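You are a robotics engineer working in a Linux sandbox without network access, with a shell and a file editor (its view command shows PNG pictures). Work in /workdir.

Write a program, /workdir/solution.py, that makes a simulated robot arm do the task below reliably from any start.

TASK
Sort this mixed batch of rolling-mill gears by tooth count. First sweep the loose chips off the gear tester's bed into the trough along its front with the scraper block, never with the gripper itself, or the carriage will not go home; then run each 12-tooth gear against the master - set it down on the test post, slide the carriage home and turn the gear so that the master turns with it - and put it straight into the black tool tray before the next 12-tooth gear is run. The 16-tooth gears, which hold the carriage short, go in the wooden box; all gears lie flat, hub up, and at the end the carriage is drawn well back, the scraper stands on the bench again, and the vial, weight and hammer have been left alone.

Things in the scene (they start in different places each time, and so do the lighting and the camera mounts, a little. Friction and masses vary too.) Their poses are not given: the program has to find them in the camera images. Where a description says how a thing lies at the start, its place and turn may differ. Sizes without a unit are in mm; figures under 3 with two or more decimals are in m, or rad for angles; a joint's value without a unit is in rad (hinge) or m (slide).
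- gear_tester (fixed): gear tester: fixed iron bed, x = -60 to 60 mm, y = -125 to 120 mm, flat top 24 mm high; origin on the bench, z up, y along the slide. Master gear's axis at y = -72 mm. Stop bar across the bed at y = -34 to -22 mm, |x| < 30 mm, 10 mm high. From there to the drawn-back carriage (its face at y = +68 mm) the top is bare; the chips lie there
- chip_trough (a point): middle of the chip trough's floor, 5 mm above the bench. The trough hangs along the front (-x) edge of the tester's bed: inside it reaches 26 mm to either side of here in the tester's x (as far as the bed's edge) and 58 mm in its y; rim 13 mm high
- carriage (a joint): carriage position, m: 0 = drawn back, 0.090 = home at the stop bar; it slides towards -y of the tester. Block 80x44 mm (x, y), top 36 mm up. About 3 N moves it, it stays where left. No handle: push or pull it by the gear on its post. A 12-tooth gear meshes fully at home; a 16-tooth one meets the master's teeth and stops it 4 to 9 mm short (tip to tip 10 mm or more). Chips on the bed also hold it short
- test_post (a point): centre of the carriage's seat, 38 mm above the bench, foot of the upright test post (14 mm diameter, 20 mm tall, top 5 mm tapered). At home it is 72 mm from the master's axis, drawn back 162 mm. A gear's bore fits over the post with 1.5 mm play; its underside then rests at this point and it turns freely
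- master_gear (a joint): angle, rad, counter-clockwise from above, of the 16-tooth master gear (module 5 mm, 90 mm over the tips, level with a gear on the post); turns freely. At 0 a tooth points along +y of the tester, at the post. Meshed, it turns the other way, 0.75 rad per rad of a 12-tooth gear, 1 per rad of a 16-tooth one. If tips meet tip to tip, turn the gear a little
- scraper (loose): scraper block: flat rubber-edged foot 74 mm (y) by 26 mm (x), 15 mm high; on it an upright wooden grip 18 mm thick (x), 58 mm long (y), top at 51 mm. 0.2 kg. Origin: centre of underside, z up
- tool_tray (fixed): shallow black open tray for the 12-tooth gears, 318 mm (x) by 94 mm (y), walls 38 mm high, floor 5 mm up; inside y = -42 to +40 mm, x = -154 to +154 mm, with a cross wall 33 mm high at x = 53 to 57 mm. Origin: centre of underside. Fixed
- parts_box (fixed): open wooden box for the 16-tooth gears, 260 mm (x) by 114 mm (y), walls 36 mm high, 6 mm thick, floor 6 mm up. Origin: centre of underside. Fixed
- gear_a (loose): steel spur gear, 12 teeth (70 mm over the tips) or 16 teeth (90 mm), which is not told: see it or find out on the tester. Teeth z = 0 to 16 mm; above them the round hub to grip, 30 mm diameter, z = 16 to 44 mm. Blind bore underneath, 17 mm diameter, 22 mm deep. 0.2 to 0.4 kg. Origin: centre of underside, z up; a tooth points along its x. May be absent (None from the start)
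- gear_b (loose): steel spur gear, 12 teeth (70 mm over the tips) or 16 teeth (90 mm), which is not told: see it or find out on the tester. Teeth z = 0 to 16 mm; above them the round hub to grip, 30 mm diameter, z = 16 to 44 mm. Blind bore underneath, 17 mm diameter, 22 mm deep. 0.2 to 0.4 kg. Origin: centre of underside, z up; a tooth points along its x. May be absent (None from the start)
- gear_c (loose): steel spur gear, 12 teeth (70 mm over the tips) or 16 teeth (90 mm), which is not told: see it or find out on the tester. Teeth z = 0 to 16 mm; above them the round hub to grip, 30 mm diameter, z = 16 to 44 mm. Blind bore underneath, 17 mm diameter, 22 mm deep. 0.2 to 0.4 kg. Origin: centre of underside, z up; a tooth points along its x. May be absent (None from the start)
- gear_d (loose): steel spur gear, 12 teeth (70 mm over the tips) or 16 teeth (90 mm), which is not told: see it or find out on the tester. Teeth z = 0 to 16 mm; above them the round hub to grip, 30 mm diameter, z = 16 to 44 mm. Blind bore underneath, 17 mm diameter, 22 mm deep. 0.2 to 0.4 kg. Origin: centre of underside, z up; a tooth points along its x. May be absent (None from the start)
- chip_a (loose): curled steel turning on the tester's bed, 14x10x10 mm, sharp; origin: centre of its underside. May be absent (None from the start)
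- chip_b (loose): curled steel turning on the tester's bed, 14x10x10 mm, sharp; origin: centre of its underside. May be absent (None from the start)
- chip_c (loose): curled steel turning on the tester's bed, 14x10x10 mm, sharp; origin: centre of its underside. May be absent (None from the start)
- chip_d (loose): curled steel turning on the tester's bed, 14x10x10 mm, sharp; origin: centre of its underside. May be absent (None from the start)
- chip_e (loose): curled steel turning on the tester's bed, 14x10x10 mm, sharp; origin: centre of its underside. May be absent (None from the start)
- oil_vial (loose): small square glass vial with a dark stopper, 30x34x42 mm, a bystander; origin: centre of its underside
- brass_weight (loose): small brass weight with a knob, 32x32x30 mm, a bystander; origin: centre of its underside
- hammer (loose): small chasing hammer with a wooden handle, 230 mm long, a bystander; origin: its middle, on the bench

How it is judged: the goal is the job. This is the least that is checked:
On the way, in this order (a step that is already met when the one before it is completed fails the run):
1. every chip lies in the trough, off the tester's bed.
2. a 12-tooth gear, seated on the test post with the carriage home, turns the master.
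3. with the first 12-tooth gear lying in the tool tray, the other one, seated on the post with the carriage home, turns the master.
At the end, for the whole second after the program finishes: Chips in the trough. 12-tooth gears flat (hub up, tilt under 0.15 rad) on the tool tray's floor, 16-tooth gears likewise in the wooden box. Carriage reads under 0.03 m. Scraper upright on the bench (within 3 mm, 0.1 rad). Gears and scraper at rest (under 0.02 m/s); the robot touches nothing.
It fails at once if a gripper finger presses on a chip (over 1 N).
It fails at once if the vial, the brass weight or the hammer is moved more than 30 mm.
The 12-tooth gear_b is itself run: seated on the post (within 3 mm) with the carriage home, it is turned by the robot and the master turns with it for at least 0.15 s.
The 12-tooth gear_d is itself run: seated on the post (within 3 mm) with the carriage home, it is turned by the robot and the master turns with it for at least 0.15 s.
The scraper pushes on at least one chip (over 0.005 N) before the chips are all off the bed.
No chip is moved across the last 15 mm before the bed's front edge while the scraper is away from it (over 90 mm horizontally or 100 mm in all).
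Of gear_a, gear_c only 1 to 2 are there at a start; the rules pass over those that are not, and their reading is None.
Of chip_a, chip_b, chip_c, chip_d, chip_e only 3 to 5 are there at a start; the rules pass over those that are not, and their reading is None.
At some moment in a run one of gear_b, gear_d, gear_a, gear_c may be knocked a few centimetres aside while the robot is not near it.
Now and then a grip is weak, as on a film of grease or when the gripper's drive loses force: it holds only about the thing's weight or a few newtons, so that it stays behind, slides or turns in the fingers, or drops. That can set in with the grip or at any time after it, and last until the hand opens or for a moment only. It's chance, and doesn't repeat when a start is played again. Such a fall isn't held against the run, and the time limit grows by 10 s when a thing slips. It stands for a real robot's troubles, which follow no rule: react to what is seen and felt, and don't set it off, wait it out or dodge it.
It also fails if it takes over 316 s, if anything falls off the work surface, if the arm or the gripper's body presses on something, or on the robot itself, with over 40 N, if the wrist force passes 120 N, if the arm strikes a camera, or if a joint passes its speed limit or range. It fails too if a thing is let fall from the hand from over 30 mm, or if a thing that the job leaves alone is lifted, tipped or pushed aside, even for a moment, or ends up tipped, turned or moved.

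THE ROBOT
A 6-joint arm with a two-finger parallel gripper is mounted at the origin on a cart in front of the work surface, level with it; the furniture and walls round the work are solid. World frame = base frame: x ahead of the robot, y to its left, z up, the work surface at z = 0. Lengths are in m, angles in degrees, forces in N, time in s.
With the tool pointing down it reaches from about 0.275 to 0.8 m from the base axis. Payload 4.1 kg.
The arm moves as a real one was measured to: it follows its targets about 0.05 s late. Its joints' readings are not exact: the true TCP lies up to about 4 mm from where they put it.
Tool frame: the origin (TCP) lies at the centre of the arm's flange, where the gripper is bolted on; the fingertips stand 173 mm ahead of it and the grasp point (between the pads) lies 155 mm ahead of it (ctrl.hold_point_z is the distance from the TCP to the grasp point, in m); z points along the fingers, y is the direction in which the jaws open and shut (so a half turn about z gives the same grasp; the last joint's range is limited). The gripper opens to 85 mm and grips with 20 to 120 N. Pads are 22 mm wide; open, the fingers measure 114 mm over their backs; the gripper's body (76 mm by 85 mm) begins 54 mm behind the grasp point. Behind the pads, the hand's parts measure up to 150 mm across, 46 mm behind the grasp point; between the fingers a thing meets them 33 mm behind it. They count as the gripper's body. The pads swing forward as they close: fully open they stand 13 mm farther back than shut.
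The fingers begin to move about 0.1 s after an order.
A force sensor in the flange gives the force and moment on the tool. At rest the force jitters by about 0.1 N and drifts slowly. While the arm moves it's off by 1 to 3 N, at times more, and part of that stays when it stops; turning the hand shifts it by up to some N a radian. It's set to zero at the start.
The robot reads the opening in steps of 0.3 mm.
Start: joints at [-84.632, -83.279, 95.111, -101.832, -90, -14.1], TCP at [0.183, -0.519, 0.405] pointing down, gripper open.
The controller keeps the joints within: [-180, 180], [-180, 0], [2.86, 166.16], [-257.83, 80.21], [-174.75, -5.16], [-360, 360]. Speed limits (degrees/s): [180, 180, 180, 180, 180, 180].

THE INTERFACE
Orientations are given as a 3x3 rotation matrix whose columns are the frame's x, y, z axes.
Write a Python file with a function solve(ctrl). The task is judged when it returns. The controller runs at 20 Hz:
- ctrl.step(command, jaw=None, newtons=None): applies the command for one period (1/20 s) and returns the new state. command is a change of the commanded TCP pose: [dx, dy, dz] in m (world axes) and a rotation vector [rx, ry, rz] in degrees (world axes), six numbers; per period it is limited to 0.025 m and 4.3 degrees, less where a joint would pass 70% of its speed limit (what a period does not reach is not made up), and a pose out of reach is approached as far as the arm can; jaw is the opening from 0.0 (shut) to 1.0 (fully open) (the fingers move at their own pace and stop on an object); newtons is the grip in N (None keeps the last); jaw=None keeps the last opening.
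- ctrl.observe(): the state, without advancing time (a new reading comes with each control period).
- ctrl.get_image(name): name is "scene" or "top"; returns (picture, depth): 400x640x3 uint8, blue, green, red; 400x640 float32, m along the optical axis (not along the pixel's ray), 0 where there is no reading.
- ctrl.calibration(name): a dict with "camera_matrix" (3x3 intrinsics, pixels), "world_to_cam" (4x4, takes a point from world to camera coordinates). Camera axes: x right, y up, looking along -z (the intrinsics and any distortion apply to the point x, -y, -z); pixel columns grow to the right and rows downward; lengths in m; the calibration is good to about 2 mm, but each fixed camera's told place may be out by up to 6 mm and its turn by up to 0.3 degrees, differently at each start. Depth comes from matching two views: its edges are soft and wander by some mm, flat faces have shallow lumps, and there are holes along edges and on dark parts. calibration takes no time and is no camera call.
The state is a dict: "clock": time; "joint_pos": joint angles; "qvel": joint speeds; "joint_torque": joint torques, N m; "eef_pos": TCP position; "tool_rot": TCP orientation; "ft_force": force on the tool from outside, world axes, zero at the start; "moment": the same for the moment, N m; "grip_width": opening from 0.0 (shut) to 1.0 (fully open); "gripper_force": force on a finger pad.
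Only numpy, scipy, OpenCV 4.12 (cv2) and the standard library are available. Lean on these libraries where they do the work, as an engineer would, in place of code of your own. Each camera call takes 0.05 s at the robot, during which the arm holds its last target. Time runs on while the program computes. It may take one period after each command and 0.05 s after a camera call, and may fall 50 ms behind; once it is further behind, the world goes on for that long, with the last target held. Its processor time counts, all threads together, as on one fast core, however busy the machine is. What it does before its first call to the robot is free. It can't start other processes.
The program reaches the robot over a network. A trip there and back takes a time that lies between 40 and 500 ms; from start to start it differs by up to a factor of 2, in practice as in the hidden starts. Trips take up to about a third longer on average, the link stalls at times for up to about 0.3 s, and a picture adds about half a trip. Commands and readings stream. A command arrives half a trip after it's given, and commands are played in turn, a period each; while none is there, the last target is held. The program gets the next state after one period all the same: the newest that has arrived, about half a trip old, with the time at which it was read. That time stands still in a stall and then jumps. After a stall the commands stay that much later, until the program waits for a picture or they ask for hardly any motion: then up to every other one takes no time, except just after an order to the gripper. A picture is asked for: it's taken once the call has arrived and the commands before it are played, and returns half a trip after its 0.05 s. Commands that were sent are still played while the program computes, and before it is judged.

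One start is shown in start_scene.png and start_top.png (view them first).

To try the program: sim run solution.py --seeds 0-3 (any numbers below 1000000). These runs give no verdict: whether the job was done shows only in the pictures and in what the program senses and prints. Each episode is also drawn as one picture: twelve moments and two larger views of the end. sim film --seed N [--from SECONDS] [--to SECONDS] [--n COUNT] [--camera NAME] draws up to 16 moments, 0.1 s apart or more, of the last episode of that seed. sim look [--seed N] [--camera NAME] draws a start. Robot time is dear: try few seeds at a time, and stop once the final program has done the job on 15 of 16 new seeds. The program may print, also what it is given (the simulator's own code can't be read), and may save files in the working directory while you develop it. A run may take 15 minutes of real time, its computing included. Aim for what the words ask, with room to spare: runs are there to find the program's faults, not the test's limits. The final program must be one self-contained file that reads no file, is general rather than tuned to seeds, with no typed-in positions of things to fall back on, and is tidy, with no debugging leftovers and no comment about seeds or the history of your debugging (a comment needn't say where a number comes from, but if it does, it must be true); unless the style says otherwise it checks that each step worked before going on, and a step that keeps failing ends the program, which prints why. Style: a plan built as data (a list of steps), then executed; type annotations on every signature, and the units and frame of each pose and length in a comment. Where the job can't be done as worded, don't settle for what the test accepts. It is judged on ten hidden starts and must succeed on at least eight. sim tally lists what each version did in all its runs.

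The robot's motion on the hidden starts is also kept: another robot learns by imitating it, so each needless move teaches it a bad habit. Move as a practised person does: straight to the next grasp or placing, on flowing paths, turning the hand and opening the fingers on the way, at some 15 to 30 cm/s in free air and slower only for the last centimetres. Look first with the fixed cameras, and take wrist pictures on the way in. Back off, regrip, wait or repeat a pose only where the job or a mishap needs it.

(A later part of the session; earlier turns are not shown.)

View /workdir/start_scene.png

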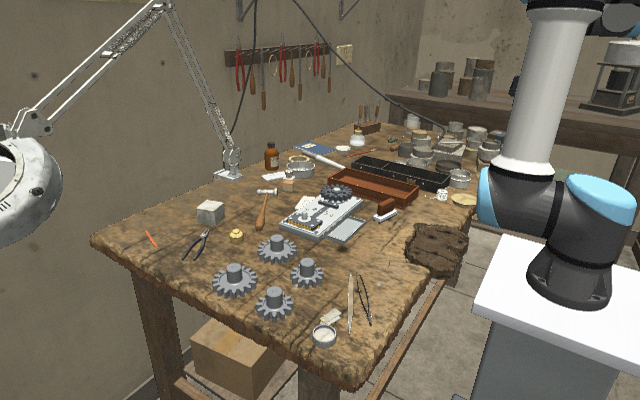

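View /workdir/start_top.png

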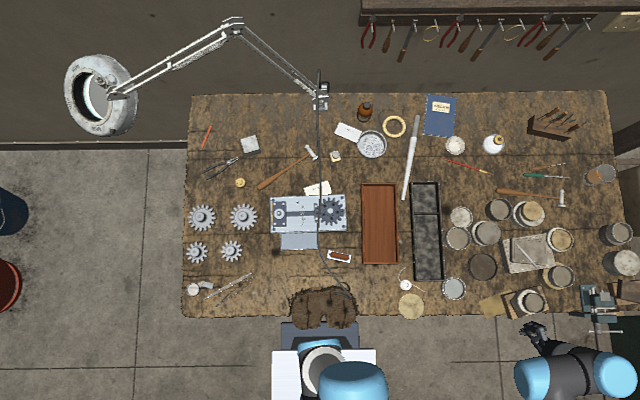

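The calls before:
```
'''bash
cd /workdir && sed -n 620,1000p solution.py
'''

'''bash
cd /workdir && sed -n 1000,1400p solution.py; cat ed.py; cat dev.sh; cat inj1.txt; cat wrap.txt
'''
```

```text
    """One hand pose a period along a path, from rest to rest, slow (m/s) over its end (m)."""
    weights = np.array([1, 1, 1, TURN_RADIUS, TURN_RADIUS, TURN_RADIUS])
    corners = np.array(path) * weights
    ends = np.r_[0, np.cumsum(np.linalg.norm(np.diff(corners, axis=0), axis=1))]
    if ends[-1] < 0.01 * MM:
        return np.array(path[-1:])
    along, stride = np.linspace(0, ends[-1], int(ends[-1] / (2 * MM)) + 8, retstep=True)
    points = np.stack([np.interp(along, ends, column) for column in corners.T], -1)
    curvature = np.linalg.norm(np.diff(points, 2, axis=0), axis=1) / stride ** 2
    limit = np.where(ends[-1] - along < slow_over, slow, speed) ** 2
    limit[1:-1] = np.minimum(limit[1:-1], 1.5 * ACCELERATION / np.maximum(curvature, 1e-6))
    limit[[0, -1]] = 0
    gain = 2 * ACCELERATION * along
    limit = np.minimum.accumulate(limit - gain) + gain
    limit = np.minimum.accumulate((limit + gain)[::-1])[::-1] - gain
    pace = np.sqrt(np.maximum(limit, 0))
    times = np.r_[0, np.cumsum(2 * stride / (pace[:-1] + pace[1:]))]
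    ticks = np.arange(0, times[-1] + 2 * PERIOD, PERIOD)
    progress = ndimage.uniform_filter1d(np.interp(ticks, times, along), 3, mode="nearest")
    return np.stack([np.interp(progress, ends, column) for column in corners.T], -1) / weights


class Arm:
    """Streams hand poses (arm frame) to the controller and watches what comes back."""

    def __init__(self, ctrl: Any) -> None:
        self.ctrl = ctrl
        self.state: State = ctrl.observe()
        self.tcp = np.array(self.state["eef_pos"])  # as commanded
        self.rotation = Rotation.from_matrix(self.state["tool_rot"])
        jaws = self.state["tool_rot"][:, 1]
        self.hand = np.r_[self.felt_point, math.atan2(jaws[1], jaws[0]), 0, 0]  # as commanded
        self.held: Thing | None = None
        self.trusted = False  # the grip has not been felt to weaken

    @property
    def felt_point(self) -> Array:
        """The grasp point (m) as last reported."""
        return self.state["eef_pos"] + self.state["tool_rot"][:, 2] * self.ctrl.hold_point_z

    @property
    def opening(self) -> float:
        """Between the pads, m."""
        return self.state["grip_width"] * JAW_SPAN

    @property
    def side_force(self) -> Array:
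        """Level force (N) on a held thing, from the moment, which drifts less than the force."""
        moment = self.state["moment"]
        return np.array([-moment[1], moment[0], 0]) / WRIST_LEVER

    @property
    def pad_force(self) -> float:
        """The grip (N), allowing for a pad being unloaded by a push from the side."""
        return float(self.state["gripper_force"] + np.linalg.norm(self.side_force))

    def borne(self) -> bool:
        """Whether something bears the hand or its load from below."""
        return bool(self.state["ft_force"][2] > TOUCH)

    def nearest_heading(self, heading: float) -> float:
        """Of the headings that give the same grasp, the one with the least turn."""
        return self.hand[3] + wrap(heading - self.hand[3], np.pi)

    def send(self, hand: Array, opening: float | None = None) -> None:
        """Command a hand pose, and perhaps an opening (m), for one period."""
        rotation = hand_rotation(hand)
        tcp = hand[:3] - rotation.apply(UP * self.ctrl.hold_point_z)
        turn = (rotation * self.rotation.inv()).as_rotvec(degrees=True)
        jaw = None if opening is None else opening / JAW_SPAN
        self.state = self.ctrl.step(np.r_[tcp - self.tcp, turn], jaw, GRIP)
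        self.hand, self.tcp, self.rotation = np.array(hand), tcp, rotation

    def holding(self) -> bool:
        return self.held is not None and self.opening > self.held.width - 7 * MM

    def grip_trouble(self) -> str | None:
        """What has gone wrong with the grip, if anything."""
        if self.held is None:
            return None
        if not self.holding():
            return "it slipped out of the fingers"
        if self.trusted and self.pad_force < 0.8 * GRIP:
            self.trusted = False
            return "the grip is weak"
        return None

    def follow(self, path: Sequence[Array], speed: float = FREE_SPEED, slow_over: float = 0.0,
               slow: float = NEAR_SPEED, opening: float | None = None,
               until: Callable[[], bool] | None = None, give: float = 0.0) -> bool:
        """Move along a path; True if `until` ended it. `give` (m/s per N) yields sideways."""
        yielded = np.zeros(3)
        for hand in schedule(path, speed, slow_over, slow):
            force = self.side_force
            yielded += give * PERIOD * (force - np.clip(force, -1.0, 1.0))
            before = self.hand
            self.send(shifted(hand, yielded), opening)
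            if until and until():
                self.back_to_reading()
                return True
            if math.hypot(*self.side_force, self.state["ft_force"][2]) > BUMP:
                self.back_to_reading()
                raise Mishap("the hand met something on its way")
            if why := self.grip_trouble():
                self.coast(self.hand - before)
                raise Mishap(why)
        return False

    def move(self, goal: Array, **how: Any) -> bool:
        return self.follow([self.hand, goal], **how)

    def land(self, path: Sequence[Array], **how: Any) -> float:
        """Follow a path down to its end or to a touch; returns the height (m) left to go."""
        def touched() -> bool:
            over_goal = np.linalg.norm(self.hand[:3] - path[-1][:3]) < 60 * MM
            return over_goal and self.hand[2] < self.felt_point[2] and self.borne()

        if not self.follow(path, until=touched, **how):
            self.hold_until(lambda: touched() or self.felt_point[2] - self.hand[2] < 0.7 * MM, 0.6)
            if touched():
                self.back_to_reading()
        return float(self.hand[2] - path[-1][2])

    def coast(self, stride: Array) -> None:
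        """Brake from a motion of `stride` a period."""
        for share in (0.75, 0.5, 0.25):
            self.send(self.hand + share * stride)

    def back_to_reading(self) -> None:
        """Take back the motion commanded beyond the place where a contact was felt."""
        goal = np.r_[self.felt_point, self.hand[3:]]
        count = int(np.linalg.norm(goal - self.hand) / (12 * MM)) + 1
        for hand in np.linspace(self.hand, goal, count + 1)[1:]:
            self.send(hand)

    def hold_until(self, done: Callable[[], bool], seconds: float,
                   opening: float | None = None) -> bool:
        """Stand still, perhaps working the fingers, until `done` or for so long."""
        for _ in range(round(seconds / PERIOD)):
            if done():
                return True
            self.send(self.hand, opening)
        return done()

    def grip(self, thing: Thing) -> None:
        def missed() -> bool:
            return self.opening < thing.width - 5 * MM

        def firm() -> bool:
            return self.pad_force > 0.85 * GRIP and self.opening < thing.width + 4 * MM

        if not self.hold_until(lambda: firm() or missed(), 1.2, opening=0.0):
            raise Mishap("the fingers did not close firmly on it")
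        if missed():
            raise Mishap("the fingers missed it")
        if self.borne():
            self.back_to_reading()
        self.held, self.trusted = thing, True

    def release(self, thing: Thing) -> None:
        self.held = None
        wide = thing.width + JAW_MARGIN
        self.send(self.hand, wide)
        self.hold_until(lambda: self.opening > thing.width + 3 * MM, 1.5, opening=wide)


# ---------------------------------------------------------------- the bench as known

class Bench:
    """Where everything is (bench frame), and how the arm frame lies in it."""

    def __init__(self, ctrl: Any) -> None:
        self.ctrl = ctrl
        self.top, self.side = Camera(ctrl, "top"), Camera(ctrl, "scene")
        above, aslant = self.top.shoot(), self.side.shoot()
        self.top.level(above)
        self.side.level(aslant)
        self.picture, self.heights = above, HeightMap(above)
        self.aslant: Picture | None = None  # the last look's side picture, if it took one
        self.sightings: list[tuple[Array, Array]] = []  # TCP x, y (arm frame), and its error

        rough = TESTER_TEMPLATE.candidates(self.heights, 1)
        self.tester = find_by_edges([above], BED_EDGES, rough, 0.06, "tester")
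        self.carriage = 0.0  # m from drawn back
        self.master = np.r_[to_bench(self.tester, [0, MASTER_Y, SEAT_Z]), 0]
        self.read_master()
        self.read_carriage()
        whole = np.vstack([
            BED_EDGES, placed(CARRIAGE_EDGES, np.array([0, -self.carriage, 0, 0])),
            placed(MASTER_EDGES, np.array([0, MASTER_Y, SEAT_Z, self.master[3] - self.tester[3]]))])
        self.tester = above.fit(whole, self.tester, (1.5 * MM, 1.5 * MM, 0, 0.01), steps=5)
        self.master[:3] = to_bench(self.tester, [0, MASTER_Y, SEAT_Z])
        self.read_master()
        self.read_carriage()

        self.containers = {c.name: find_container(above, self.heights, c) for c in (TRAY, BOX)}
        self.gears: list[Thing] = []
        for hub in self.heights.hubs():
            gear = read_gear(above, hub * [1, 1, 0]) if abs(hub[2]) < 10 * MM else None
            if gear:
                self.gears.append(Thing(f"{gear[0]}-tooth gear {len(self.gears) + 1}", *gear))
        counts = [sum(gear.teeth == teeth for gear in self.gears) for teeth in (12, 16)]
        if counts[0] != 2 or counts[1] not in (1, 2):
            raise Failure(f"saw {counts[0]} 12-tooth and {counts[1]} 16-tooth gears")

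        self.side.align(aslant, np.vstack(
            [placed(GEAR_EDGES[gear.teeth], gear.pose) for gear in self.gears]
            + [placed(MASTER_EDGES, self.master)]))
        self.heights = HeightMap(above, aslant)
        rough = SCRAPER_TEMPLATE.candidates(self.heights, 2)
        pose = find_by_edges([above, aslant], SCRAPER_EDGES, rough, 0.2, "scraper")
        self.scraper = Thing("scraper", 0, pose)

        fixed = cv2.medianBlur(self.heights.z, 3)
        for thing in (self.scraper, *self.gears):
            outline = circle(thing.radius / MM + 6) if thing.teeth else rectangle(-20, 20, -44, 44)
            corners = (outline @ spin(thing.pose[3])[:2, :2].T + thing.pose[:2] - MAP_CORNER)
            cv2.fillPoly(fixed, [np.round(corners[:, ::-1] / MAP_CELL).astype(np.int32)], 0.0)
        self.fixed = cv2.dilate(np.maximum(fixed, 0), np.ones((5, 5)))  # heights of what stays put

    @property
    def slide(self) -> Array:
        """Unit vector from drawn back towards home."""
        return spin(self.tester[3]) @ [0, -1, 0]

    def seat(self, carriage: float) -> Array:
        """The test post's foot (m) with the carriage at a position (m)."""
        return to_bench(self.tester, [0, POST_Y - carriage, SEAT_Z])

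    def on_post(self, origin: Array) -> bool:
        x, y, z = to_local(self.tester, origin[:3])
        return abs(x) < 6 * MM and -6 * MM < y < POST_Y + 6 * MM and abs(z - SEAT_Z) < 7 * MM

    def arm_error(self, point: Array) -> Array:
        """What takes an arm-frame point near `point` to the bench frame, m."""
        if not self.sightings:
            return np.zeros(3)
        weights = [(apart(place, point) + 0.05) ** -2 for place, _ in self.sightings]
        return np.average([error for _, error in self.sightings], axis=0, weights=weights)

    def look(self, both: bool = False) -> None:
        """Take a top picture or both; the wrist's blue cap tells where the arm really is."""
        self.picture = self.top.shoot()
        self.aslant = self.side.shoot() if both else None
        self.heights = HeightMap(self.picture, self.aslant)
        state = self.ctrl.observe()
        if state["tool_rot"][2, 2] < -0.9999:
            tcp, colour = state["eef_pos"], self.picture.colour
            blueness = Picture(self.top, colour[..., 0] - colour[..., 2], self.picture.depth)
            cap = blueness.fit(CAP_EDGES, np.r_[tcp, 0], (15 * MM, 15 * MM, 0, 0), steps=11)
            if blueness.contrast(CAP_EDGES, cap[None])[0] > 20:
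                self.sightings.append((tcp[:2], cap[:3] - tcp))

    def view_of(self, pose: Array, radius: float, share: float) -> Picture | None:
        """The last top picture if it shows a disc (m) round the pose, else its side picture."""
        return self.picture if self.heights.shows(pose, radius, share) else self.aslant

    def read_master(self) -> None:
        """Update the master's yaw, if the last look shows it."""
        if picture := self.view_of(self.master, 45 * MM, 0.6):
            self.master = picture.fit_yaw(MASTER_EDGES, self.master, 16)

    def read_carriage(self) -> None:
        """Update the bare carriage's position, if the last look shows it clearly."""
        if picture := self.view_of(self.seat(self.carriage), 40 * MM, 0.85):
            places = np.arange(0, STROKE + MM, 0.5 * MM)
            poses = self.tester + np.outer(places, np.r_[self.slide, 0])
            contrast = picture.contrast(CARRIAGE_EDGES, poses)
            clear = contrast.max() > 2.4 * np.median(contrast)
            self.carriage = float(places[np.argmax(contrast)]) if clear else self.carriage

    def chips_on_bed(self) -> Array:
        """Tester-frame points (m) where the last top picture shows chips on the bed."""
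        return find_specks(self.picture, self.tester, np.arange(-51, 50, 1.5) * MM,
                           np.arange(-16 * MM, 60 * MM - self.carriage, 1.5 * MM), BED_Z)

    def chips_in_trough(self) -> Array:
        return find_specks(self.picture, self.tester, np.arange(-105, -66, 1.5) * MM,
                           np.arange(-18, 82, 1.5) * MM, 10 * MM)

    def others(self, thing: Thing) -> list[Thing]:
        return [other for other in (*self.gears, self.scraper) if other is not thing]

    def track(self, gear: Thing, within: float) -> bool:
        """Find a flat gear in the last top picture, within a distance (m) of its last pose."""
        hubs = [hub for hub in self.heights.hubs() if apart(hub, gear.pose) < within
                and all(apart(hub, other.pose) > 25 * MM for other in self.others(gear))]
        for hub in sorted(hubs, key=lambda hub: apart(hub, gear.pose)):
            floor = self.floor_under(hub)
            if -9 * MM < hub[2] - floor < 5 * MM and self.heights.shows(hub, 28 * MM):
                seen = read_gear(self.picture, np.r_[hub[:2], floor])
                if seen and seen[0] == gear.teeth:
                    gear.lies_at(seen[1])
                    return True
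        return False

    def unexplained(self, picture: Picture, thing: Thing) -> Array:
        """A picture's points (m) that are neither on what stays put nor on the other things."""
        points = picture.points()
        points = points[points[:, 2] > 8 * MM]
        cells = np.round((points[:, :2] - MAP_CORNER) / MAP_CELL).astype(int)
        points = points[points[:, 2] > self.fixed[tuple(cells.T)] + 6 * MM]
        for other in self.others(thing):
            points = points[other.outside(to_local(other.pose, points)) > 7 * MM]
        return points

    def search(self, thing: Thing) -> bool:
        """Find a thing, however it has fallen, among what is new in a look with both cameras."""
        points = np.vstack([self.unexplained(p, thing) for p in (self.picture, self.aslant)])
        for _ in range(3):
            if len(points) < 200:
                break
            tree = spatial.KDTree(points)
            core = points[np.argmax(tree.query_ball_point(points, 25 * MM, return_length=True))]
            near = np.linalg.norm(points - core, axis=1) < 55 * MM
            if near.sum() >= 200:
                origin, attitude, share = fit_solid(thing, points[near])
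                local = attitude.apply(points[near] - origin, inverse=True)
                if share > 0.77 and np.sum(local[:, 2] > 32 * MM) > 30:  # the part to grip shows
                    self.adopt(thing, origin, attitude)
                    return True
            points = points[~near]
        return False

    def adopt(self, thing: Thing, origin: Array, attitude: Rotation) -> None:
        """Refine by its edges where a thing was found (m, bench frame), and note it."""
        axis = attitude.apply(UP)
        tilt = math.acos(np.clip(axis[2], -1, 1))
        if tilt > MAX_LEAN:
            raise Failure(f"the {thing.name} has fallen over, and cannot be set upright")
        lean = np.cross(UP, axis)[:2] / np.sinc(tilt / np.pi)
        yaw = (leaning(lean).inv() * attitude).as_rotvec()[2]
        floor, play = self.floor_under(origin), 3 * MM
        if self.on_post(origin):
            origin, play = self.seat(POST_Y - to_local(self.tester, origin)[1]), 0.5 * MM
            lean = np.zeros(2)
        elif tilt < 0.12 and abs(origin[2] - floor) < 5 * MM:
            origin, lean = np.r_[origin[:2] + 20 * MM * axis[:2], floor], np.zeros(2)
        trials = []
        for turn in yaw + np.linspace(-1, 1, 15) * (np.pi / thing.teeth if thing.teeth else 0.2):
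            model = placed(thing.model, np.array([0, 0, 0, turn]))
            model = leaning(lean).apply(model.reshape(-1, 3)).reshape(-1, 6)
            score = joint_contrast([self.picture, self.aslant], model)
            pose = best_pose(score, np.r_[origin, 0], (play, play, 0, 0), steps=5)
            trials.append((score(pose[None])[0], *pose[:3], turn))
        thing.lies_at(np.array(max(trials)[1:]), lean)

    def floor_under(self, point: Array) -> float:
        """Height (m) of the fixed flat surface at a point."""
        for container in (TRAY, BOX):
            local = to_local(self.containers[container.name], point[:3])
            if (abs(local[:2]) < container.outline[2]).all():
                return container.floor_z
        x, y, _ = to_local(self.tester, point[:3])
        return BED_Z if abs(x) < 60 * MM and -125 * MM < y < 120 * MM else 0.0

    def lies_stowed(self, gear: Thing) -> bool:
        """Whether a gear's last seen pose is flat on its container's floor."""
        container = gear.container
        local = to_local(self.containers[container.name], gear.pose[:3])
        inset = gear.radius - 6 * MM
        inside = any((local[:2] > room[0] + inset).all() and (local[:2] < room[2] - inset).all()
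                     for room in container.rooms)
        return inside and abs(local[2] - container.floor_z) < 3 * MM and not gear.lean.any()

    def free_slot(self, gear: Thing) -> Array:
        """The first place (m) on its container's floor with room for a gear."""
        container = gear.container
        pose, y = self.containers[container.name], container.hollow[:, 1].mean()
        for x in container.slots:
            slot = to_bench(pose, [x, y, container.floor_z])
            if all(apart(slot, other.pose) > gear.radius + other.radius + 3 * MM
                   for other in self.gears if other is not gear):
                return slot
        raise Failure(f"there is no room left in the {container.name}")

    def seated_at(self, picture: Picture, gear: Thing) -> float:
        """The carriage position (m), near drawn back, of a seated gear's teeth in a picture."""
        points = to_local(np.r_[self.seat(0.0), self.tester[3]], picture.points())
        points = points[(abs(points[:, 2] - 10 * MM) < 7 * MM)
                        & (np.hypot(points[:, 0], points[:, 1]) < gear.radius + 15 * MM)]
```

```text
                        & (np.hypot(points[:, 0], points[:, 1]) < gear.radius + 15 * MM)]
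        places = np.arange(-5, 30) * MM
        fits = [np.exp(-(gear.outside(points + [0, place, 0]) / (3 * MM)) ** 2).sum()
                for place in places]
        return float(places[np.argmax(fits)])

    def recheck_from_side(self, gear: Thing) -> None:
        """Follow a gear on the bench that was knocked aside, when the arm hides it from above."""
        picture = self.side.shoot()
        points = self.unexplained(picture, gear)
        points = points[(np.hypot(*(points[:, :2] - gear.pose[:2]).T) < 0.13)
                        & (points[:, 2] < HUB_Z + 4 * MM)]
        tops = points[points[:, 2] > HUB_Z - 8 * MM, :2]
        if len(tops) < 25:
            raise Mishap("it is no longer where it was seen")
        crowd = np.linalg.norm(tops[:, None] - tops, axis=-1) < 17 * MM
        hub = tops[crowd[np.argmax(crowd.sum(axis=1))]].mean(axis=0)
        hub += 4 * MM * (hub - self.side.origin[:2]) / apart(hub, self.side.origin)  # its near side
        seen = picture.fit(gear.model[::2], np.r_[hub, 0, gear.pose[3]],
                           (6 * MM, 6 * MM, 0, np.pi / gear.teeth), steps=9)
        local = to_local(seen, points)
        gaps = gear.outside(local[np.hypot(local[:, 0], local[:, 1]) < gear.radius])
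        if len(gaps) < 150 or np.mean(abs(gaps) < 4 * MM) < 0.7:
            raise Mishap("it no longer lies as it was seen")
        if apart(seen, gear.pose) > 4 * MM:
            gear.lies_at(seen)
            print(f"{gear.name}: followed to where it was knocked")


# ---------------------------------------------------------------- the steps

class Worker:
    """The steps of the job. Each starts and ends at rest and raises Mishap if it did not work."""

    def __init__(self, ctrl: Any) -> None:
        self.arm = Arm(ctrl)
        self.bench = Bench(ctrl)
        self.rest = self.arm.hand.copy()  # the start pose: the arm hides nothing from there
        self.swept = False
        self.seated = False  # the held gear is on the post
        self.twist = 0.0  # the held thing's yaw less the hand's heading
        self.drawn_back = self.arm.hand  # hand pose at which the seated gear is drawn back

    def hand_for(self, origin: Array, heading: float, lean: Sequence[float] = (0, 0)) -> Array:
        """The hand pose (arm frame) that holds a thing with its origin there (bench frame)."""
        point = origin[:3] + leaning(lean).apply(GRASP_Z * UP)
        return np.r_[point - self.bench.arm_error(point), heading, lean]

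    def held_pose(self) -> Array:
        """The bench-frame pose of a thing that sits in the upright hand as it was gripped."""
        point = self.arm.hand[:3]
        return np.r_[point + self.bench.arm_error(point) - GRASP_Z * UP,
                     self.arm.hand[3] + self.twist]

    def over_to(self, goal: Array, clear_goal: float) -> list[Array]:
        """The way from here to a hand pose, coming straight down from a height (m)."""
        hand = self.arm.hand
        if apart(hand, goal) < 6 * MM:
            return [hand, goal]
        if apart(hand, goal) < 0.07 and hand[2] > clear_goal:
            return [*bend(hand, at_height(goal, hand[2]), at_height(goal, clear_goal)), goal]
        clear = max(hand[2] + 25 * MM, 85 * MM) if hand[2] < LOOKOUT_Z - 20 * MM else 0.0
        return arch(hand, goal, clear, clear_goal)

    def mesh_yaw(self) -> float:
        """A bench-frame yaw at which a 12-tooth gear slides into the master's teeth."""
        towards_post = self.bench.tester[3] + np.pi / 2
        master = wrap(self.bench.master[3] - towards_post, np.pi / 8)
        return towards_post + np.pi + np.pi / 12 - master / 0.75

    def grasp_heading(self, thing: Thing) -> float:
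        """The heading that needs least turning later and leaves the fingers room."""
        if not thing.teeth:
            return self.arm.nearest_heading(thing.pose[3])
        if thing.teeth == 12 and not thing.tested:
            wanted = (self.bench.tester[3] + TEST_HEADING
                      - wrap(self.mesh_yaw() - thing.pose[3], np.pi / 6))
        else:
            wanted = self.bench.containers[thing.container.name][3] + STOW_HEADING
        headings = wanted + np.radians([0, -30, 30, -60, 60, 90])
        hands = spread(np.c_[np.zeros((len(headings), 3)), headings], HAND_OUTLINE + GRASP_Z * UP)
        hands = hands @ leaning(thing.lean).as_matrix().T + thing.pose[:3]
        ground = HeightMap.read(cv2.blur(self.bench.heights.z, (2, 2)), hands)
        clash = np.maximum((ground - hands[..., 2]).max(axis=1), 4 * MM)
        return self.arm.nearest_heading(headings[np.argmin(clash)])

    def pick(self, thing: Thing) -> None:
        """Come over a thing, look once more, and grip it."""
        arm, bench = self.arm, self.bench
        heading = self.grasp_heading(thing)
        axis = leaning(thing.lean).apply(UP)
        hover = shifted(self.hand_for(thing.pose, heading, thing.lean), HOVER * axis)
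        arm.follow(self.over_to(hover, hover[2]), opening=thing.width + JAW_MARGIN)
        if thing.teeth and thing.on_bench:
            bench.recheck_from_side(thing)
            heading = self.grasp_heading(thing)
        bench.look()
        self.confirm_stowed()
        grasp = self.hand_for(thing.pose, heading, thing.lean)
        above = shifted(grasp, HOVER * axis)
        path = [*bend(arm.hand, above, shifted(grasp, 30 * MM * axis)), grasp]
        if arm.land(path if apart(arm.hand, above) > 6 * MM else [arm.hand, grasp],
                    speed=0.15, slow_over=6 * MM) > 4 * MM:
            raise Mishap("the fingers came down on something")
        arm.grip(thing)
        self.twist = thing.pose[3] - heading
        self.seated = bool(thing.teeth) and bench.on_post(thing.pose)
        if self.seated:
            bench.carriage = POST_Y - to_local(bench.tester, thing.pose[:3])[1]
            self.drawn_back = shifted(arm.hand, -bench.carriage * bench.slide)

    def set_down(self, thing: Thing, origin: Array, heading: float, wary: bool = False) -> None:
        """Carry the held thing to a place (m, bench frame) and lower it until it stands there.

        Wary, for a thing that may hang low in the fingers, the hand feels its way down.
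        """
        goal = shifted(self.hand_for(origin, heading), 0.8 * MM * UP)
        path = self.over_to(goal, goal[2] + (65 if wary else 45) * MM)
        if wary:
            short = self.arm.land(path, speed=0.15, slow_over=28 * MM, slow=FEEL_SPEED)
        else:
            short = self.arm.land(path, slow_over=12 * MM)
        if short > 25 * MM:
            raise Mishap("it came down on something")
        thing.lies_at(np.r_[origin[:3], heading + self.twist])

    def sweep(self, scraper: Thing) -> None:
        """Draw the scraper across the bed and stand it back on the bench, until the bed is bare."""
        arm, bench = self.arm, self.bench
        lane = middle = LANE_Y - bench.carriage / 2
        for _ in range(4):
            if not self.swept:
                self.stroke(lane)
            self.set_down(scraper, scraper.home, arm.nearest_heading(scraper.home[3]))
            if self.swept:
                return
            bench.look()
            left = bench.chips_on_bed()
            if not len(left):
                if not len(bench.chips_in_trough()):
                    raise Failure("the bed is bare but the trough shows no chips")
                self.swept = True
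                return
            print("chips are left on the bed: sweeping again")
            lane = middle + np.clip(left[:, 1].mean() - middle, -LANE_PLAY, LANE_PLAY)
        raise Failure("chips stay on the bed however it is swept")

    def stroke(self, lane: float) -> None:
        """One pass from the bed's back edge over its front edge, at y = lane (m, tester frame)."""
        arm, tester = self.arm, self.bench.tester
        heading = arm.nearest_heading(tester[3])
        start, end = (self.hand_for(to_bench(tester, [x, lane, BED_Z + SWEEP_GAP]), heading)
                      for x in (SWEEP_FROM_X, SWEEP_TO_X))
        if arm.land(self.over_to(start, start[2] + 30 * MM), slow_over=10 * MM) > 2 * MM:
            raise Mishap("it hangs low in the fingers")
        arm.move(end, speed=SWEEP_SPEED, slow_over=35 * MM)  # or chips tumble over the rim

    def put_away(self, scraper: Thing) -> None:
        """Let go of the scraper where the sweep has left it standing."""
        self.arm.release(scraper)
        scraper.stowed = True
        self.follow_gears()

    def seat(self, gear: Thing) -> None:
        """Lower the gear over the post, turned so that its teeth will meet the master's gaps."""
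        arm, bench = self.arm, self.bench
        if gear.tested or self.seated:
            return
        heading = arm.nearest_heading(bench.tester[3] + TEST_HEADING)
        heading += wrap(self.mesh_yaw() - self.twist - heading, np.pi / 6)
        goal = self.hand_for(bench.seat(bench.carriage), heading)
        depth = POST_TOP_Z - SEAT_Z
        path = self.over_to(goal, goal[2] + depth + 8 * MM)
        if arm.land(path, slow_over=depth + 4 * MM, slow=0.03) > 3 * MM:
            self.seated = abs(self.held_height(gear) - SEAT_Z) < 5 * MM
            raise Mishap("it sits low in the fingers" if self.seated else "it missed the post")
        if arm.state["ft_force"][2] < 0:  # its weight still hangs on the fingers
            deepest = shifted(arm.hand, -5 * MM * UP)
            if arm.land([arm.hand, deepest], speed=4 * MM) < 0.1 * MM:
                raise Mishap("the seat was not felt under it")
        self.seated = True
        self.drawn_back = shifted(arm.hand, -bench.carriage * bench.slide)

    def held_height(self, gear: Thing) -> float:
        """Height (m) of the held gear's underside, as the side camera sees it."""
        picture, pose = self.bench.side.shoot(), self.held_pose() - [0, 0, 10 * MM, 0]
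        span = (0, 0, 15 * MM, np.pi / gear.teeth)
        return float(picture.fit(GEAR_EDGES[gear.teeth], pose, span, steps=21)[2])

    def travel(self) -> float:
        """How far the hand has taken the seated gear from drawn back, m."""
        return float((self.arm.felt_point - self.drawn_back[:3]) @ self.bench.slide)

    def slide_home(self, gear: Thing) -> None:
        """Push the carriage by the gear until it is felt at the stop bar."""
        arm, slide = self.arm, self.bench.slide
        if gear.tested:
            return
        heading = arm.hand[3] + wrap(self.mesh_yaw() - self.twist - arm.hand[3], np.pi / 6)
        for nudge in np.radians([0, 8, -8, 15]):
            goal = shifted(self.drawn_back, (STROKE + 7 * MM) * slide)
            goal[3] = heading + nudge
            turned = np.r_[arm.hand[:3] + 0.3 * (goal[:3] - arm.hand[:3]), goal[3:]]
            stopped = arm.follow([arm.hand, turned, goal], speed=0.1, slow_over=11 * MM,
                                 slow=FEEL_SPEED, give=GIVE,
                                 until=lambda: -arm.side_force @ slide > HOME_PUSH)
            if not stopped:
                raise Mishap("the stop bar was not felt where it should be")
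            if self.travel() > STROKE - 1 * MM:
                return
            print(f"{gear.name}: the carriage stops short, turning the gear a little")
            arm.move(shifted(arm.hand, -8 * MM * slide), speed=NEAR_SPEED)
        raise Mishap("the carriage does not go home")

    def turn(self, gear: Thing) -> None:
        """Turn the meshed gear about the post."""
        if not gear.tested:
            self.arm.move(self.arm.hand + [0, 0, 0, TEST_TURN, 0, 0], speed=0.16, give=GIVE)

    def draw_back(self, gear: Thing) -> None:
        """Pull the carriage back by the gear, and see that the master has turned with it."""
        arm, bench = self.arm, self.bench
        if not self.seated:
            return
        back = (self.drawn_back[:3] - arm.hand[:3]) @ bench.slide
        arm.move(shifted(arm.hand, back * bench.slide), speed=0.15, slow_over=4 * MM)
        picture = bench.side.shoot()
        before = bench.master[3]
        bench.master = picture.fit_yaw(MASTER_EDGES, bench.master, 16)
        gear.lies_at(np.r_[bench.seat(0.0), self.held_pose()[3]])
        bench.carriage = 0.0
        if bench.seated_at(picture, gear) > 9 * MM:
            raise Mishap("it has shifted in the fingers")
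        if not gear.tested:
            if abs(wrap(bench.master[3] - before + 0.75 * TEST_TURN, np.pi / 8)) > 0.12:
                raise Mishap("the master did not turn with it")
            gear.tested = True

    def stow(self, gear: Thing) -> None:
        """Lay the gear on the floor of its tray or box."""
        arm, bench = self.arm, self.bench
        heading = arm.nearest_heading(bench.containers[gear.container.name][3] + STOW_HEADING)
        self.seated = False
        self.set_down(gear, bench.free_slot(gear), heading)
        arm.release(gear)
        gear.stowed, gear.confirmed = True, False
        if not all(other.stowed for other in bench.gears):
            bench.look()
            self.follow_gears()

    def follow_gears(self) -> None:
        """Update the tester and the gears still to be sorted from the last top picture."""
        bench = self.bench
        bench.read_master()
        bench.read_carriage()
        for gear in bench.gears:
            if not gear.stowed:
                bench.track(gear, 0.09)

    def confirm_stowed(self) -> None:
        """Check in the last top picture the things put away since they were last seen."""
        bench = self.bench
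        for thing in (bench.scraper, *bench.gears):
            if not thing.stowed or thing.confirmed:
                continue
            if thing.teeth:
                if not bench.heights.shows(thing.pose, 30 * MM):
                    continue
                if not (found := bench.track(thing, 0.09)):
                    bench.look(both=True)
                    found = bench.track(thing, 0.09) or bench.search(thing)
                thing.confirmed = found and bench.lies_stowed(thing)
            else:
                grip = to_bench(thing.pose, [[0, y * MM, 0] for y in range(-18, 19, 3)])
                if HeightMap.read(bench.heights.hidden if bench.aslant else bench.heights.screened,
                                  grip).mean() > 0.3:
                    continue
                top = np.median(HeightMap.read(bench.heights.z, grip))
                thing.confirmed = abs(top - SCRAPER_Z) < 10 * MM
            if not thing.confirmed:
                thing.stowed = False
                raise Mishap("it does not lie as it was put down", thing)

    def stand_aside(self, spot: Array) -> None:
        """Withdraw the hand until the top camera sees a spot (m) and all to the left of it."""
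        radius = math.hypot(spot[0], spot[1])
        bearing = math.atan2(spot[1], spot[0]) - 0.16 / radius
        radius = float(np.clip(radius, 0.42, 0.52))
        goal = np.r_[radius * math.cos(bearing), radius * math.sin(bearing), LOOKOUT_Z,
                     self.arm.hand[3], 0, 0]
        self.arm.follow(self.over_to(goal, 0.0))
        self.bench.look(both=True)

    def inspect(self, _: Thing | None) -> None:
        """Draw away and see that everything is where it belongs."""
        bench = self.bench
        things = (bench.scraper, *bench.gears)
        self.stand_aside(min((t.pose for t in things), key=lambda p: math.atan2(p[1], p[0])))
        for thing in bench.gears:
            thing.confirmed = False
        self.confirm_stowed()
        if not all(thing.confirmed for thing in things):
            self.arm.follow(self.over_to(self.rest_pose(), 0.0))
            bench.look(both=True)
            self.confirm_stowed()
        if unseen := [thing.name for thing in things if not thing.confirmed]:
            raise Failure(f"could not check the {unseen[0]}")
        bench.read_carriage()
        if bench.carriage > 20 * MM:
            raise Failure("the carriage is not drawn back")

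    def rest_pose(self) -> Array:
        return np.r_[self.rest[:3], self.arm.hand[3], 0, 0]

    def recover(self, thing: Thing) -> None:
        """After a mishap: free the hand safely, stand aside and find the thing again."""
        arm, bench = self.arm, self.bench
        gripped = arm.held is not None
        arm.hold_until(lambda: not arm.holding(), 0.3)
        if arm.holding() and not self.seated:
            places = [thing.home]
            if thing.teeth and not thing.lean.any() and not bench.on_post(thing.pose):
                places.append(thing.pose)
            if thing.teeth == 16 or thing.tested:
                places.append(bench.free_slot(thing))
            place = min(places, key=lambda place: apart(place, arm.hand))
            if bench.on_post(thing.pose) and apart(self.held_pose(), thing.pose) < 5 * MM:
                place = thing.pose
            heading = arm.hand[3] if thing.teeth else arm.nearest_heading(place[3])
            arm.trusted = False
            try:
                self.set_down(thing, place, heading, wary=True)
            except Mishap as mishap:
                print(f"{thing.name}: {mishap}")
        spot = self.held_pose() if gripped else thing.pose
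        arm.release(thing)
        self.seated = thing.stowed = thing.confirmed = False
        thing.pose = spot.copy()
        self.stand_aside(spot)
        if not self.find_again(thing):
            arm.follow(self.over_to(self.rest_pose(), 0.0))
            bench.look(both=True)
            if not self.find_again(thing):
                raise Failure(f"the {thing.name} is lost, or lies so that it cannot be gripped")

    def find_again(self, thing: Thing) -> bool:
        """Update a thing, and what its fall may have moved, from the last two pictures."""
        bench = self.bench
        for other in bench.gears:
            if other is not thing and bench.heights.shows(other.pose, 30 * MM):
                bench.track(other, 0.04)
        if not ((thing.teeth and bench.track(thing, 0.2)) or bench.search(thing)):
            return False
        if not bench.on_post(thing.pose):
            bench.read_carriage()
        bench.read_master()
        if thing.teeth == 16 or thing.tested:
            thing.stowed = thing.confirmed = bench.lies_stowed(thing)
        return True


# ---------------------------------------------------------------- the plan

@dataclass(frozen=True)
class Step:
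    action: Callable[[Worker, Any], None]
    thing: Thing | None


def make_plan(bench: Bench) -> list[Step]:
    """The scraper first; then the gears, those that a knock could send off the bench first."""
    actions = {
        0: (Worker.pick, Worker.sweep, Worker.put_away),
        12: (Worker.pick, Worker.seat, Worker.slide_home, Worker.turn, Worker.draw_back,
             Worker.stow),
        16: (Worker.pick, Worker.stow),
    }
    gears = sorted(bench.gears, key=lambda gear: bench.heights.to_brink(gear.pose))
    things = [bench.scraper, *gears]
    return [*(Step(action, thing) for thing in things for action in actions[thing.teeth]),
            Step(Worker.inspect, None)]


def execute(worker: Worker, plan: list[Step]) -> None:
    """Run the steps in order; after a mishap, go back to picking up the thing it befell."""
    index = 0
    while index < len(plan):
        step = plan[index]
        index += 1
        if step.thing and step.thing.stowed:
            continue
        try:
            step.action(worker, step.thing)
        except Mishap as mishap:
            thing = mishap.thing or step.thing
            if thing is None:
                raise
            print(f"{thing.name}: {mishap} (during {step.action.__name__})")
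            thing.mishaps += 1
            if thing.mishaps > MAX_MISHAPS:
                raise Failure(f"the {thing.name} keeps going wrong: {mishap}") from mishap
def sub(*pairs,f='solution.py'):
    s=open(f).read()
    for a,b in zip(pairs[::2],pairs[1::2]):
        assert s.count(a)==1,(s.count(a),a)
        s=s.replace(a,b)
    open(f,'w').write(s)
cat solution.py wrap.txt $2 > dev.py; sim run dev.py --seeds $1

import random as _r
_done=set();_at={}
def _inject(s,jaw,n):
    cur=_L.get('cur');k=len(_L['steps'])-_L.get('t0',0)
    if s.force:
        s.force-=1
        return (0.0 if s.force==0 else s.wide),n
    if cur and cur[0] in('stow','seat','sweep') and cur[1] not in _done and _L['w'].arm.held:
        t=_at.setdefault(cur,{'stow':_r.randint(12,48),'seat':_r.randint(12,70),'sweep':_r.randint(10,130)}[cur[0]])
        if k==t:
            s.force=4;s.wide=(_L["w"].arm.held.width+.002)/.085;_done.add(cur[1]);print('DROP',cur,(_L['w'].arm.hand[:3]*1e3).round());return s.wide,n
    return jaw,n

# ---- dev wrapper
import pickle as _pk
_solve=solve
_L={'steps':[],'pics':[],'ev':[]}
class _C:
    def __init__(s,c): s.c=c; s.hold_point_z=c.hold_point_z; s.w=None; s.force=0
    def calibration(s,n): _L[n]=s.c.calibration(n); return _L[n]
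    def observe(s): return s.c.observe()
    def get_image(s,n):
        r=s.c.get_image(n); _L['pics'].append((n,s.c.observe(),_L.get('cur'),r)); return r
    def step(s,cmd,jaw=None,n=None):
        jaw,n=_inject(s,jaw,n)
        st=s.c.step(cmd,jaw,n); _L['steps'].append((_L.get('cur'),np.array(cmd),jaw,st)); return st
def _inject(s,jaw,n): return jaw,n
def _wrapstep(name):
    f=getattr(Worker,name)
    def g(w,t):
        _L['cur']=(name,t.name if t else '');_L['w']=w;_L['t0']=len(_L['steps'])
        try: return f(w,t)
        finally:
            x=f" trav {w.travel()*1e3:.1f} F {w.arm.side_force.round(1)[:2]}" if name in('seat','slide_home','turn','draw_back') else ''
            _L['ev'].append(f"{w.arm.state['clock']:.1f} {name} {_L['cur'][1]} {(t.pose*[1e3,1e3,1e3,57.3]).round(1) if t else ''}{x}")
    g.__name__=name; setattr(Worker,name,g)
for _n in('pick','sweep','put_away','seat','slide_home','turn','draw_back','stow','inspect','recover'): _wrapstep(_n)
def solve(ctrl):
    np.set_printoptions(suppress=True,linewidth=200)
    try: _solve(_C(ctrl))
    finally:
        w=_L.pop('w',None)
        k=int(abs(_L['top']['world_to_cam'][0,3])*1e6); print('id',k)
        if w:
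            b=w.bench
            _L['cams']={c.name:(c.axes,c.origin) for c in(b.top,b.side)};_L['tester']=b.tester;_L['sight']=b.sightings
            print('in slots',[(to_local(b.containers[g.container.name],g.pose[:3])*1e3).round(1).tolist() for g in b.gears],'car',round(b.carriage*1e3,1))

        _pk.dump(_L,open(f'data/r{k}.pkl','wb'))

        g=[(c[0],round(s['clock'],1),round(s['gripper_force'])) for c,_,j,s in _L['steps'] if c[0] in('sweep','seat','slide_home','turn','draw_back') or (c[0]=='stow' and j is None and s['grip_width']<.36)]
        print('weak',[x for x in g if x[2]<33][::3][:12])
        print('\n'.join(e for e in _L['ev'] if 'recover' in e))
```

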